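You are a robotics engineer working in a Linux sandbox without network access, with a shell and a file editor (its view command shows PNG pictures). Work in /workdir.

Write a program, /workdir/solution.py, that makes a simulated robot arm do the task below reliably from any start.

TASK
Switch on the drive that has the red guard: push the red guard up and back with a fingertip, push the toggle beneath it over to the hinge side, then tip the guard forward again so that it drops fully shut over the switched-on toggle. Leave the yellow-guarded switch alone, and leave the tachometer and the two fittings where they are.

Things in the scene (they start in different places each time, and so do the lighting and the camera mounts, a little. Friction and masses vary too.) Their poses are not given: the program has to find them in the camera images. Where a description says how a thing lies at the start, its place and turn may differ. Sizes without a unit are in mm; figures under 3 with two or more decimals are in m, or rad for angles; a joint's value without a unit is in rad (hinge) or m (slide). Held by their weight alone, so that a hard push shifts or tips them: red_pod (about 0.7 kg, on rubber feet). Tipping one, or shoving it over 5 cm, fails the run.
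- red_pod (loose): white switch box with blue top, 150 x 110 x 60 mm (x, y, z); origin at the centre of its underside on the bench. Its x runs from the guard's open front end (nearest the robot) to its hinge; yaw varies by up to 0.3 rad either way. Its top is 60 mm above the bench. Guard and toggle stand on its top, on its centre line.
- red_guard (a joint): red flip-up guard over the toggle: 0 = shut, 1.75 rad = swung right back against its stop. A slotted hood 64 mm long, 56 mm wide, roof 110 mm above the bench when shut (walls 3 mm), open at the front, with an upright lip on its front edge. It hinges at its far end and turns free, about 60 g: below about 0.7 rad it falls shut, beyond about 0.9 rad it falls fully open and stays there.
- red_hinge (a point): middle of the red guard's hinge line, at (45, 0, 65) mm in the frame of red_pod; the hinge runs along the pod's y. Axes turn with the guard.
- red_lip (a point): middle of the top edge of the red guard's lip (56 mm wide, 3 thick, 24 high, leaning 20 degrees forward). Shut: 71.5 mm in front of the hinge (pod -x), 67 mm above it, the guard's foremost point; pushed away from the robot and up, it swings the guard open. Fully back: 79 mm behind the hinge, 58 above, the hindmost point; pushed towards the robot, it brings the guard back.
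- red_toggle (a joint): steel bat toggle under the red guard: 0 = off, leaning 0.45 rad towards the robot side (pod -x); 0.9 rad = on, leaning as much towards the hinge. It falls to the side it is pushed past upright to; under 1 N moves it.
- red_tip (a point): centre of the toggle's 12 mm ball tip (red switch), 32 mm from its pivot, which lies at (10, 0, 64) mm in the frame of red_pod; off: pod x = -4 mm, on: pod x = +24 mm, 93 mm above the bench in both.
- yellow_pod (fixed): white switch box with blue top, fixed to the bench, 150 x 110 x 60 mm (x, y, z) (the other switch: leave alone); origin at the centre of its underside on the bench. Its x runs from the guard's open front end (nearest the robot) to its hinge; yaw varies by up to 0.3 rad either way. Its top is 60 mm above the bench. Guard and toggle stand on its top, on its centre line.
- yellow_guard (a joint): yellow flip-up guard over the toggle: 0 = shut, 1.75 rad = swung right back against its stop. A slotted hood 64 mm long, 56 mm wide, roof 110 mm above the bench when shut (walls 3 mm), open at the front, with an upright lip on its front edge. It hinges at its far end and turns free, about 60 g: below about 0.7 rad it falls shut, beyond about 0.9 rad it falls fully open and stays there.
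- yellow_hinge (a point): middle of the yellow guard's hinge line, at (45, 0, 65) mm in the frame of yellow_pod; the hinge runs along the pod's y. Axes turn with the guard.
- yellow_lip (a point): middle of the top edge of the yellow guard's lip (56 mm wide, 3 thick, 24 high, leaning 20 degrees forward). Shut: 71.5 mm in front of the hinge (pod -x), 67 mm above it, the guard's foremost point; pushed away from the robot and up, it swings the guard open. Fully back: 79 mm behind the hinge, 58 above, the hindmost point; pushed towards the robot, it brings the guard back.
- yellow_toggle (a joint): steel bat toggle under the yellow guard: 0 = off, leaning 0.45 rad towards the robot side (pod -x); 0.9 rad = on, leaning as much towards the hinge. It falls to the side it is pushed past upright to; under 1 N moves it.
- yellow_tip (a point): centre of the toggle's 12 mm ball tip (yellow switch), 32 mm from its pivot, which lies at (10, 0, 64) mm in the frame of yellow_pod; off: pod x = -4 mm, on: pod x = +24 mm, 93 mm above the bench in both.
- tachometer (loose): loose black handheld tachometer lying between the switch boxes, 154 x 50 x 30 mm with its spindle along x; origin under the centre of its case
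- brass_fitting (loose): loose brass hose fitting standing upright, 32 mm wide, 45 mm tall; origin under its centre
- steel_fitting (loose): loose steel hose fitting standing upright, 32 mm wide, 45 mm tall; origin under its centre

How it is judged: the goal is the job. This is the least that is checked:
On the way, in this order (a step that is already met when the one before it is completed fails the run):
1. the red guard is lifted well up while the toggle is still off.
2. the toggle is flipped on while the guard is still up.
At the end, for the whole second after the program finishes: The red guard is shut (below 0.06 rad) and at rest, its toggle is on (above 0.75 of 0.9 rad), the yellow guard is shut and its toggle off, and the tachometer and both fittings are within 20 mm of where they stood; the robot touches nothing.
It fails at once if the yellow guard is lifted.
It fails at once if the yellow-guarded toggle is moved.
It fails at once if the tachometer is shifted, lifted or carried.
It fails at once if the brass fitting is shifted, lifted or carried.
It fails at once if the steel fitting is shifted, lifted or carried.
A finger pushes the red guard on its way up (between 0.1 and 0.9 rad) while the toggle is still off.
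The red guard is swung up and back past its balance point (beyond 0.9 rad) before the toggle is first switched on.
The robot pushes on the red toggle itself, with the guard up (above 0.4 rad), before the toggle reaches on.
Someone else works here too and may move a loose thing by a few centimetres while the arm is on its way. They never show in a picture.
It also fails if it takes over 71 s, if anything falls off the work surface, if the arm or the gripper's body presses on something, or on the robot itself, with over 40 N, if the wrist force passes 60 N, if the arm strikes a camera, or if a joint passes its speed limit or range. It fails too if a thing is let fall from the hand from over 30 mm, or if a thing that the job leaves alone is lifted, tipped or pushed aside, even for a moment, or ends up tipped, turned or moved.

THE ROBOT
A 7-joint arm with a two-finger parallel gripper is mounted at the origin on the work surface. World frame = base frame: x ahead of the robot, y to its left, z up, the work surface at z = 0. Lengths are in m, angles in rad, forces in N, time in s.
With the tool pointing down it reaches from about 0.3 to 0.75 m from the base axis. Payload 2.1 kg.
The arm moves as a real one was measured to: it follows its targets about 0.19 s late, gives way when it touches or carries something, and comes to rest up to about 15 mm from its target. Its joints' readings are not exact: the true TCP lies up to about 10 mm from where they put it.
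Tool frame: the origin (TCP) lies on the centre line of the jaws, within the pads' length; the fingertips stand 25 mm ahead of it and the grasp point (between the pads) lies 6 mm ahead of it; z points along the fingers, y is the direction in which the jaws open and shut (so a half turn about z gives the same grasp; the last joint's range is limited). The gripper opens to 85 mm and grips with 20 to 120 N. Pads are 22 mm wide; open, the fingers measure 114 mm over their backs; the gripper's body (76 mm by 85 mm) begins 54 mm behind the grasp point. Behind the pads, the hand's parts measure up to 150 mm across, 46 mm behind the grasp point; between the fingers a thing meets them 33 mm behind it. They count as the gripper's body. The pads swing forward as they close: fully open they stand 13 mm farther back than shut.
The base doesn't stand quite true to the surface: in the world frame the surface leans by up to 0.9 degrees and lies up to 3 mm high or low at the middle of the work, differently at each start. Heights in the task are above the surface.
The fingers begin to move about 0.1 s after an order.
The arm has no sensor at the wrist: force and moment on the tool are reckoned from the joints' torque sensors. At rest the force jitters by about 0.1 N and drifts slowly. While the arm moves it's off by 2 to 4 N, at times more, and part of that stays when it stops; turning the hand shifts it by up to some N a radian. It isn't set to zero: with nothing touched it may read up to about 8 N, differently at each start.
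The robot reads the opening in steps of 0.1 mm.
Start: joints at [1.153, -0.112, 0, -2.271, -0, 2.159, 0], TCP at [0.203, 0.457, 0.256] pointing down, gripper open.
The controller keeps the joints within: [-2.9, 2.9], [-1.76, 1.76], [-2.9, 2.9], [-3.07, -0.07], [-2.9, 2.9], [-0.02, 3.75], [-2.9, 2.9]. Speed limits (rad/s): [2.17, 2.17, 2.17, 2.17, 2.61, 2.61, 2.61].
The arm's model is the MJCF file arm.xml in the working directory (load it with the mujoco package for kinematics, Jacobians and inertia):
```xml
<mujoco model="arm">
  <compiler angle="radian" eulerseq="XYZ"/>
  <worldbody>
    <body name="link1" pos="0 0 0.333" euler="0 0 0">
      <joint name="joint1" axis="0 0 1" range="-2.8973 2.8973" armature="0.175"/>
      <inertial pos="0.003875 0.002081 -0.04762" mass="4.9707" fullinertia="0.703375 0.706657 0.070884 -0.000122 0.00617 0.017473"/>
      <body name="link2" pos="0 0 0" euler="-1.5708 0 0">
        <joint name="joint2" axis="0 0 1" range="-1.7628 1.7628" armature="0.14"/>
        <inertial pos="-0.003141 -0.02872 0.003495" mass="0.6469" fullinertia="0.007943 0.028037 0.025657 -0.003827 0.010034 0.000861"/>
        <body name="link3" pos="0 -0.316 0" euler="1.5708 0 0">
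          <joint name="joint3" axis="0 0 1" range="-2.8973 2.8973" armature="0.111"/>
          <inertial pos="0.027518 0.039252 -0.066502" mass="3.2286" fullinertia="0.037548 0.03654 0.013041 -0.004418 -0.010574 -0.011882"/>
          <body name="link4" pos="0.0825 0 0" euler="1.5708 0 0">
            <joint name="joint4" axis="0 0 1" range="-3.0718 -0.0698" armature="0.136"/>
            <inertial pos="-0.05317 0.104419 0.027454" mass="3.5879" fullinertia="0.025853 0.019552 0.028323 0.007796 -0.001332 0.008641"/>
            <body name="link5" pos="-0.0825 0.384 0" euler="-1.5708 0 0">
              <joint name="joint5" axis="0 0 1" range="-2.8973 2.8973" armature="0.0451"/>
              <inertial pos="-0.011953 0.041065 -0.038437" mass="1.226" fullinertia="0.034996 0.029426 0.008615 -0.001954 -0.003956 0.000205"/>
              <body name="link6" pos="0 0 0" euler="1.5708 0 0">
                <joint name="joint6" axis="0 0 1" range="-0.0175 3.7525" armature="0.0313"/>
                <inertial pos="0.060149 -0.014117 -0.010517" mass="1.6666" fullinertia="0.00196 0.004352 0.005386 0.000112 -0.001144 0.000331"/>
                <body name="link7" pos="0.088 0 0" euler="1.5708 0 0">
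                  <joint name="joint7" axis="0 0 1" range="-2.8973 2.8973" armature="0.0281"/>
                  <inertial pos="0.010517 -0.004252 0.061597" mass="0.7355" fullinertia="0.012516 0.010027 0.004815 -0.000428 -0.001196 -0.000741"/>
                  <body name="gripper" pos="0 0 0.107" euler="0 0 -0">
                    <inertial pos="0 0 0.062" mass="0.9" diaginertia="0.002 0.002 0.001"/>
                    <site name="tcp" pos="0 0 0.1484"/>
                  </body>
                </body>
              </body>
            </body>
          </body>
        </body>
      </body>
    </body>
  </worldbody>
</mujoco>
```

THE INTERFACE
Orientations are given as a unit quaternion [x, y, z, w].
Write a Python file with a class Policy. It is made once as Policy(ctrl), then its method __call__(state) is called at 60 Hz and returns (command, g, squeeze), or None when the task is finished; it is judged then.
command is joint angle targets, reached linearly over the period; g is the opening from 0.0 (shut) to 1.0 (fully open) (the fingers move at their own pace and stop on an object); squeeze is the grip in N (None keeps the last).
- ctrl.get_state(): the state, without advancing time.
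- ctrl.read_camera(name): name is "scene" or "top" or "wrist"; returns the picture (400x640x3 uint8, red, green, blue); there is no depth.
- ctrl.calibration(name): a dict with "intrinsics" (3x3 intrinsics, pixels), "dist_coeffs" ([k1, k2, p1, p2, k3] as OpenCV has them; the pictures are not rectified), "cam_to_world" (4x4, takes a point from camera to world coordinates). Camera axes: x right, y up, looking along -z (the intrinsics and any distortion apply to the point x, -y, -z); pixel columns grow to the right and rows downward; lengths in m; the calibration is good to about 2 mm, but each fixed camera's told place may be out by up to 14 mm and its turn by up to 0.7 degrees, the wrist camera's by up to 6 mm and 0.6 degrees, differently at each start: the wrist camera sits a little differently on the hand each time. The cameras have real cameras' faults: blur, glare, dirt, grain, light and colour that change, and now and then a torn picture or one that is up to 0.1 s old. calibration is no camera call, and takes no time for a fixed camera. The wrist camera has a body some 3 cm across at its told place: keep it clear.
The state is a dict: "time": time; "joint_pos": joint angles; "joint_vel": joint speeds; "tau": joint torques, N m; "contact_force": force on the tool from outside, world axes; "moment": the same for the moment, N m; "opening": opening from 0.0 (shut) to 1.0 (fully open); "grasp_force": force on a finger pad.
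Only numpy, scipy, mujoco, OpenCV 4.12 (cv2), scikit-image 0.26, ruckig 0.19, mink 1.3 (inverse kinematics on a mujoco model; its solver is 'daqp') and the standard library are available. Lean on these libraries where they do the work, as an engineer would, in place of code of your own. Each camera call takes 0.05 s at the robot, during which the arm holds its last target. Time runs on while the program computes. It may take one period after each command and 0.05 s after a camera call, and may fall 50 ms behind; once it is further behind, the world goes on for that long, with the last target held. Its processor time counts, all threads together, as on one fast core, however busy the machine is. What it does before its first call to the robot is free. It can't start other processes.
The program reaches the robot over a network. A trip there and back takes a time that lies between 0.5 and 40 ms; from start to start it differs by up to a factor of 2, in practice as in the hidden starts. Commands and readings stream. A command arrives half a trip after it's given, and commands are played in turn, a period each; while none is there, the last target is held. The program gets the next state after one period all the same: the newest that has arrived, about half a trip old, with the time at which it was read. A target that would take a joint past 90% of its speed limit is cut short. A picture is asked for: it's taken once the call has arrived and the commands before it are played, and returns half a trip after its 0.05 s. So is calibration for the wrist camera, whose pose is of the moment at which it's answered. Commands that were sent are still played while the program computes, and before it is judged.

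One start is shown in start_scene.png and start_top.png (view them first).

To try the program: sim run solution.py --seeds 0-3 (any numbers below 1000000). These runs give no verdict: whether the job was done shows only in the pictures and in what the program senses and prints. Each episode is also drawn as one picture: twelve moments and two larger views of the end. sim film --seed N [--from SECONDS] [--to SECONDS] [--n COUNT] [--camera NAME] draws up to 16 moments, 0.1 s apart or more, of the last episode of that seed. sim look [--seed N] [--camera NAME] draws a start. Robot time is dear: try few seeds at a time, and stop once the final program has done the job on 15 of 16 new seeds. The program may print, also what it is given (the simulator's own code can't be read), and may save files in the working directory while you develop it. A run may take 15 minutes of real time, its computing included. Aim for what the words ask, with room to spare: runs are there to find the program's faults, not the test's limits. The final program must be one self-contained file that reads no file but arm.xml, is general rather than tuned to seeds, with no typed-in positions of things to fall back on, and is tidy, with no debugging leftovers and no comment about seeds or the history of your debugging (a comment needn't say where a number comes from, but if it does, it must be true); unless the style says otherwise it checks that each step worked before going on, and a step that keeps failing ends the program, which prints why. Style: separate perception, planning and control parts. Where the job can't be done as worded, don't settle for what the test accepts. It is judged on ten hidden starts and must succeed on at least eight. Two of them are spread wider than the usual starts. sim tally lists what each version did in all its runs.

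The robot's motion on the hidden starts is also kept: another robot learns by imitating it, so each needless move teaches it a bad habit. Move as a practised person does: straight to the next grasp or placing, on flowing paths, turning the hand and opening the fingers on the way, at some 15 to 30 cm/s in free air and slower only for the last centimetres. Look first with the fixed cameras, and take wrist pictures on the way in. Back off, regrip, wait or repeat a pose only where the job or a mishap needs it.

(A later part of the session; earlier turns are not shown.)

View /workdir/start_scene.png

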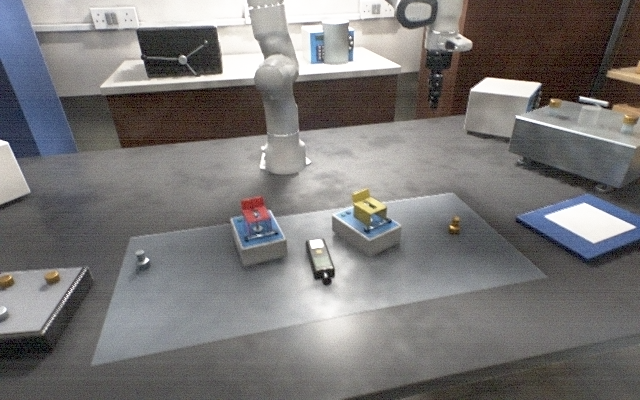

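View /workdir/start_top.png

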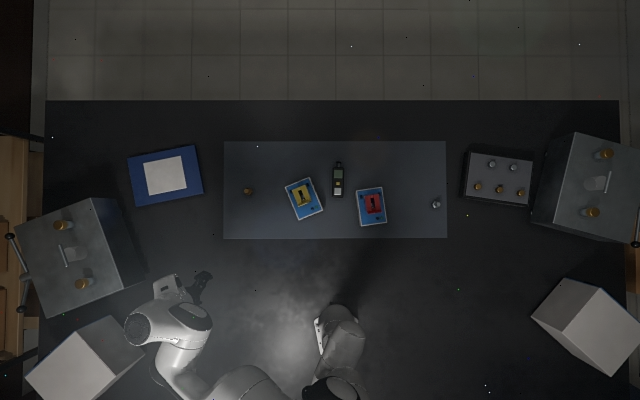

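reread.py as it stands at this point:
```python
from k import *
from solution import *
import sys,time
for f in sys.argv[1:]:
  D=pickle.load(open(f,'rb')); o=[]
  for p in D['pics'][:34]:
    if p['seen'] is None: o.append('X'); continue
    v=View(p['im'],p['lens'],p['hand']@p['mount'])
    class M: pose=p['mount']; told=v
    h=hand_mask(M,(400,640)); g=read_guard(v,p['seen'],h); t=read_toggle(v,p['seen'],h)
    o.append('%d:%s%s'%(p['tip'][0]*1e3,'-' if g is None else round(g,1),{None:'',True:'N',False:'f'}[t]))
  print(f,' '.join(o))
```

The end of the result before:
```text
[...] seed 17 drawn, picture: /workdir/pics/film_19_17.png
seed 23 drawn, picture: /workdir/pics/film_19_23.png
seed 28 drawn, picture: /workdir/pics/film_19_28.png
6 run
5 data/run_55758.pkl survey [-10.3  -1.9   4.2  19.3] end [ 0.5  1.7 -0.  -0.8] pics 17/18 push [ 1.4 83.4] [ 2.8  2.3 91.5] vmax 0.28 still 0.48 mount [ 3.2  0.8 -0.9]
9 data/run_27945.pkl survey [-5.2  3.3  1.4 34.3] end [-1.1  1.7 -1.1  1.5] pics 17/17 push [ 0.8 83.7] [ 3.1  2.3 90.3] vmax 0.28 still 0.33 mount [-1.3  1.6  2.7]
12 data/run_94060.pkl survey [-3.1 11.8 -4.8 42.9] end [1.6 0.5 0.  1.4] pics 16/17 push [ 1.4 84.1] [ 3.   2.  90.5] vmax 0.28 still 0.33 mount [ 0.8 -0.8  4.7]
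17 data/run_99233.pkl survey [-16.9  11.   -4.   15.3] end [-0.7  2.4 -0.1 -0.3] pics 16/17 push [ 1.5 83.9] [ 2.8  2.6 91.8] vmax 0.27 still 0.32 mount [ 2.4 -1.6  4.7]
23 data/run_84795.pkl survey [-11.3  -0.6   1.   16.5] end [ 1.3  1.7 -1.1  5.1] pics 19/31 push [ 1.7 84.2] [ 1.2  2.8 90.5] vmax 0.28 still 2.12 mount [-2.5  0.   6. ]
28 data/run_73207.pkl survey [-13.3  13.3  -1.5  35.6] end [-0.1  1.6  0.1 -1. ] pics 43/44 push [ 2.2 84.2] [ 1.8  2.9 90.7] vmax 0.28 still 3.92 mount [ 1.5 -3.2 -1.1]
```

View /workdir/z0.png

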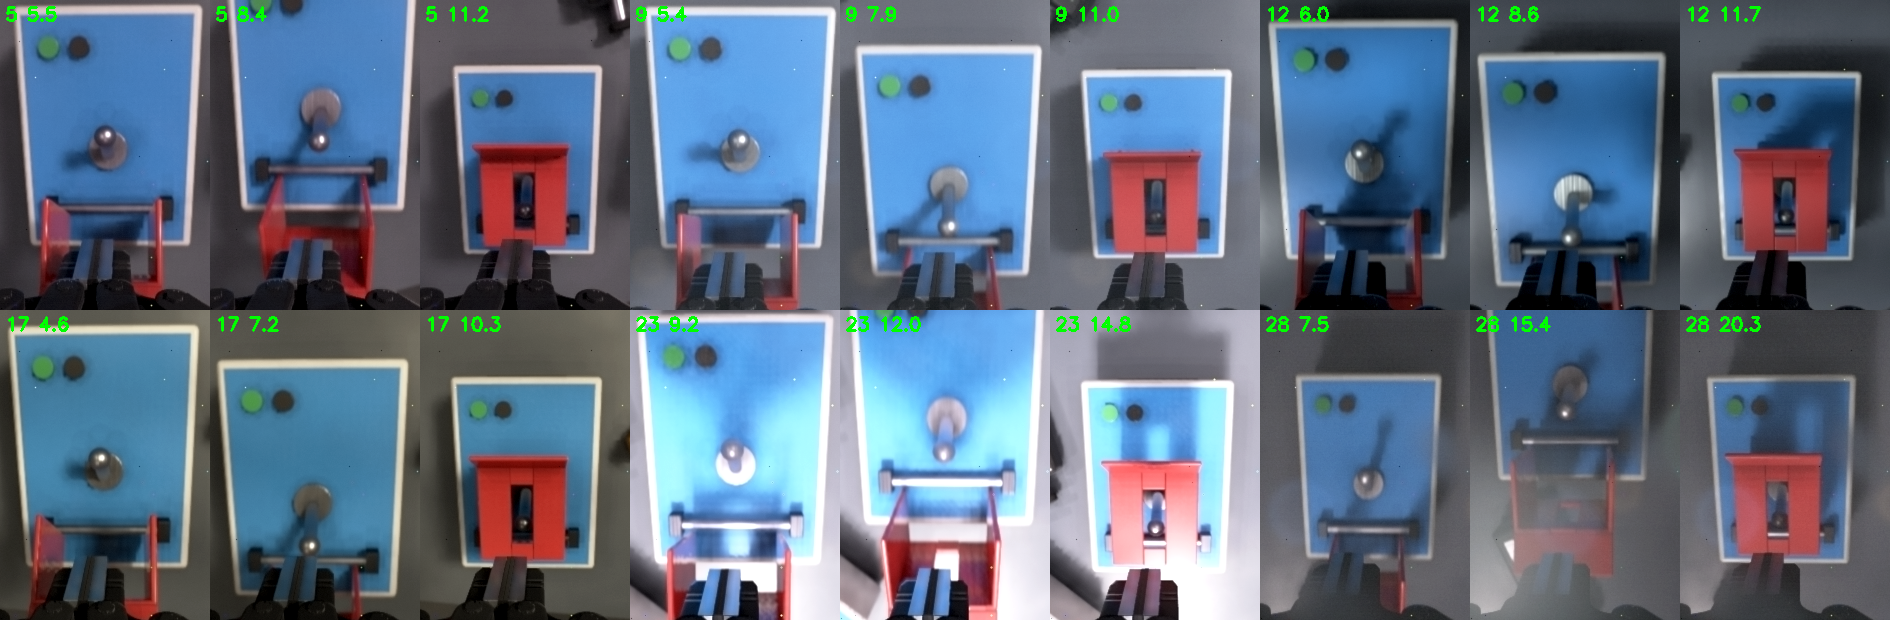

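```bash
cd /workdir; python show.py data/run_84795.pkl; cp z0.png z2.png; python show.py data/run_73207.pkl; python reread.py data/run_84795.pkl data/run_73207.pkl
```

View /workdir/z2.png

View /workdir/z0.png

```text
2.08 tip [-104.6    9.3  222.2] seen None mount [-2.4 -0.   5.7] None None
2.41 tip [-62.8   3.  196.8] seen None mount [-2.4 -0.   5.8] None None
2.74 tip [-57.8   0.6 161. ] seen None mount [-2.4 -0.   5.7] None None
3.07 tip [-57.5   0.9 158.9] seen None mount [-2.4  0.   5.7] None None
3.39 tip [-57.3   1.1 159.1] seen None mount [-2.4  0.   5.7] None None
3.72 tip [-56.4   0.8 159.4] seen None mount [-2.4  0.   5.7] None None
4.04 tip [-56.1   0.8 159.6] seen None mount [-2.4  0.   5.7] None None
4.38 tip [-55.8   0.8 159.7] seen None mount [-2.4  0.   5.7] None None
4.71 tip [-55.3   1.5 179.2] seen None mount [-2.4  0.   5.7] None None
5.03 tip [-47.1  -9.9 203.7] seen [ 551.6  121.    -2.9 -650.6] mount [-2.4  0.   5.7] None None
5.36 tip [ 22.   -1.7 208.6] seen [ 553.3  124.4   -2.3 -649.8] mount [-2.4  0.   5.7] 0.0 None
5.68 tip [ 44.3  -1.  209.5] seen [ 548.5  127.3   -1.3 -640.3] mount [-2.4  0.   5.8] 0.0 None
6.02 tip [ 35.6   0.2 211. ] seen [ 548.4  127.4   -1.8 -639.2] mount [-2.4  0.   5.8] 0.0 None
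6.35 tip [ 33.3  -0.2 211.1] seen [ 547.9  127.9   -1.4 -639.6] mount [-2.4  0.   5.8] 0.0 None
6.67 tip [-16.6   1.5 208.7] seen [ 548.2  126.4   -3.2 -644.4] mount [-2.4  0.   5.8] 0.0 None
7.0 tip [-56.1  -3.4 188.2] seen [ 548.8  124.5   -2.3 -643.7] mount [-2.4  0.   5.9] 0.0 None
7.33 tip [-54.7  -1.9 147.1] seen None mount [-2.4  0.   5.9] 0.0 None
7.66 tip [-54.1  -1.  113.8] seen None mount [-2.4  0.   5.9] 0.0 None
7.99 tip [-42.8   0.1 105.8] seen None mount [-2.4  0.   5.9] 0.0 None
8.32 tip [-20.7   0.8 128.1] seen [ 546.3  125.6   -1.  -647.1] mount [-2.4  0.   5.8] 0.0 None
8.62 tip [  2.5   1.6 143.2] seen [ 546.6  126.4   -1.3 -645.2] mount [-2.4  0.   5.9] 0.0 None
8.93 tip [ 29.2   0.8 148.2] seen [ 546.8  127.3   -0.2 -641. ] mount [-2.4  0.   5.8] 0.75 None
9.24 tip [ 50.3  -0.2 148. ] seen [ 547.8  128.1   -0.6 -643.1] mount [-2.4  0.   5.9] 1.5 False
9.56 tip [  2.    2.2 151.8] seen [ 546.5  127.1   -0.4 -641.6] mount [-2.4  0.   5.9] 1.5 False
9.88 tip [-30.3  -2.3 127.9] seen [ 546.9  125.4   -1.3 -644.5] mount [-2.4  0.   5.9] 1.5 False
11.35 tip [  6.3   1.1 112. ] seen [ 545.7  126.7   -0.5 -646.5] mount [-2.4  0.   5.9] 1.5 None
11.66 tip [ 37.1  -1.7 151.4] seen [ 547.   127.3   -0.7 -641.8] mount [-2.4  0.   5.9] 1.5 None
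11.97 tip [ 88.3  -0.5 150.3] seen [ 547.7  128.3   -1.2 -644. ] mount [-2.4  0.   5.9] 1.75 True
14.22 tip [ 38.8  -1.7 146. ] seen [ 547.4  127.5   -1.7 -643.4] mount [-2.4  0.   5.9] 0.75 True
14.53 tip [ 20.3  -1.2 169.8] seen [ 547.1  127.3   -1.3 -644. ] mount [-2.4  0.   5.9] 0.375 True
14.84 tip [ 14.7  -1.  198.4] seen [ 547.5  127.3   -2.1 -641.4] mount [-2.5  0.   6. ] 0.0 True
1.96 tip [-103.6   23.5  222.8] seen None mount [ 1.5 -3.2 -1.1] None None
2.28 tip [-82.3  10.4 203.1] seen [ 518.7  125.3   -2.3 -457.1] mount [ 1.5 -3.2 -1.1] None None
2.61 tip [-60.4   0.7 159.8] seen [ 519.1  124.5   -1.7 -464.5] mount [ 1.5 -3.2 -1.1] None None
2.94 tip [-53.5   0.5 122.7] seen [ 518.   125.8    0.4 -457.9] mount [ 1.5 -3.2 -1.1] None None
3.28 tip [-51.8   0.9  97.3] seen [ 518.3  125.3    2.  -457.6] mount [ 1.5 -3.2 -1.1] None None
3.6 tip [-29.    1.2 120.4] seen [ 518.1  126.3    1.6 -455.7] mount [ 1.5 -3.2 -1. ] None None
3.93 tip [ -8.4  -0.1 137.9] seen [ 518.2  127.     1.4 -454.8] mount [ 1.5 -3.2 -1. ] None None
4.25 tip [ 20.4  -0.2 148. ] seen [ 518.4  127.8    2.7 -458.9] mount [ 1.5 -3.2 -1. ] None None
4.58 tip [ 48.2  -0.7 146.5] seen [ 519.2  128.1    2.8 -457.2] mount [ 1.5 -3.2 -1. ] None None
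4.9 tip [ 19.2   2.2 150.6] seen [ 519.1  128.3    2.  -456.6] mount [ 1.5 -3.2 -1. ] None None
5.23 tip [-16.6  -1.2 153.7] seen [ 518.3  126.5    1.1 -456.4] mount [ 1.5 -3.2 -1. ] None None
5.57 tip [-16.   -2.6 151.9] seen [ 518.3  127.2    1.4 -454.8] mount [ 1.5 -3.2 -1. ] None None
5.9 tip [-13.8  -0.7 152.9] seen [ 518.3  127.2    1.2 -454.7] mount [ 1.5 -3.2 -1. ] None None
6.23 tip [-13.8  -0.7 151.6] seen [ 518.2  127.2    1.2 -455. ] mount [ 1.5 -3.2 -1. ] None None
6.57 tip [-13.3  -0.3 151.9] seen [ 518.2  127.2    1.2 -454.8] mount [ 1.5 -3.2 -1.1] None None
6.89 tip [-11.9   0.7 153.7] seen [ 518.2  127.2    1.2 -454.8] mount [ 1.5 -3.2 -1.1] None None
7.22 tip [ -9.5   2.1 184.9] seen [ 518.4  127.6    1.2 -458.5] mount [ 1.5 -3.2 -1.1] None None
7.54 tip [ 25.2  -2.4 205.6] seen [ 518.8  128.4    0.7 -457.1] mount [ 1.5 -3.2 -1. ] 1.75 False
7.87 tip [ 39.    2.  209.2] seen [ 518.6  128.1    1.6 -455.1] mount [ 1.5 -3.2 -1. ] 1.75 False
8.18 tip [ 38.7   1.6 208.7] seen [ 518.6  129.1    1.8 -456.3] mount [ 1.5 -3.2 -1. ] 1.75 False
8.5 tip [ 38.5   0.3 209. ] seen [ 518.5  129.1    1.5 -456.7] mount [ 1.5 -3.2 -1. ] 1.75 False
8.82 tip [ 28.2  -0.9 176.4] seen [ 518.4  128.9    1.6 -457.6] mount [ 1.5 -3.2 -1. ] 1.75 False
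9.13 tip [ -7.9   1.4 150.7] seen [ 517.7  127.7    2.  -455.5] mount [ 1.5 -3.2 -1. ] 1.75 False
9.45 tip [-34.7  -2.1 122.5] seen [ 518.5  126.2    1.4 -456. ] mount [ 1.5 -3.2 -1. ] 1.75 False
10.86 tip [  4.1   2.  109.1] seen [ 517.9  127.     1.6 -455.4] mount [ 1.5 -3.2 -1.1] 1.75 None
11.17 tip [ 31.7  -1.5 150.1] seen [ 518.2  128.1    2.  -457.1] mount [ 1.5 -3.2 -1.1] 1.75 None
11.47 tip [ 86.1  -0.8 151. ] seen [ 518.7  128.8    1.6 -455.8] mount [ 1.5 -3.2 -1.1] 1.75 None
12.87 tip [116.1   0.1 128.8] seen [ 519.   129.9    1.5 -452.5] mount [ 1.5 -3.2 -1.1] 1.75 None
13.18 tip [ 92.9  -0.8 141.4] seen [ 519.   129.4    1.4 -452.9] mount [ 1.5 -3.2 -1.1] 1.75 None
13.5 tip [ 88.7  -1.  141.9] seen [ 518.7  129.4    1.8 -454.3] mount [ 1.5 -3.2 -1.1] 1.75 None
13.82 tip [ 88.7  -1.  142. ] seen [ 518.7  129.4    1.8 -454.1] mount [ 1.5 -3.2 -1.1] 1.75 None
14.13 tip [ 88.8  -0.9 142.1] seen [ 518.7  129.4    1.7 -455.2] mount [ 1.5 -3.2 -1.1] 1.75 None
14.45 tip [ 89.2  -0.7 142.5] seen [ 518.7  129.4    1.8 -454.5] mount [ 1.5 -3.2 -1. ] 1.75 None
14.77 tip [ 89.4  -0.5 142.9] seen [ 518.7  129.4    1.7 -454.6] mount [ 1.5 -3.2 -1. ] 1.75 None
15.07 tip [ 89.1  -0.7 151.9] seen [ 518.9  129.4    1.7 -455.7] mount [ 1.5 -3.2 -1. ] 1.75 None
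15.38 tip [ 90.6   0.4 185. ] seen [ 518.6  129.9    0.7 -456. ] mount [ 1.5 -3.2 -1. ] 1.625 True
15.81 tip [ 35.3   0.7 209. ] seen [ 519.   128.8    0.3 -455.8] mount [ 1.5 -3.2 -1. ] 1.625 True
16.12 tip [ 30.4  -3.3 210.6] seen [ 518.6  129.4    1.9 -456.7] mount [ 1.5 -3.2 -1. ] 1.75 True
16.43 tip [ 31.1  -3.  210.9] seen [ 518.7  128.9    1.8 -457. ] mount [ 1.5 -3.2 -1.1] 1.75 True
16.75 tip [ 33.2  -0.9 209.5] seen [ 518.7  128.9    1.6 -457. ] mount [ 1.5 -3.2 -1.1] 1.75 True
17.07 tip [ 44.3  -0.5 168.2] seen [ 518.7  128.5    1.8 -456.8] mount [ 1.5 -3.2 -1. ] 1.75 True
19.67 tip [ 38.   -0.6 145.6] seen [ 518.4  128.5    2.7 -457.5] mount [ 1.5 -3.2 -1. ] 0.75 True
19.98 tip [ 19.6  -0.5 170.2] seen [ 518.8  127.9    1.9 -458.2] mount [ 1.5 -3.2 -1.1] 0.25 True
20.29 tip [ 14.2  -0.2 198.4] seen [ 518.2  128.2    1.7 -456.6] mount [ 1.5 -3.2 -1.1] 0.0 True
data/run_84795.pkl X X X X X X X X X -47:- 21:0.1N 44:0.0f 35:0.0f 33:0.0f -16:0.0f -56:- X X X -20:- 2:- 29:0.8f 50:1.4f 2:- -30:- 6:- 37:-N 88:1.6f 38:0.8N 20:0.4N 14:0.0N
data/run_73207.pkl X -82:- -60:- -53:- -51:- -29:- -8:- 20:- 48:-f 19:-N -16:- -15:- -13:- -13:- -13:- -11:- -9:- 25:1.8f 38:1.8f 38:1.8f 38:1.8f 28:1.8f -7:- -34:- 4:- 31:-N 86:-N 116:- 92:-f 88:-N 88:-N 88:-N 89:-N 89:-N
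```

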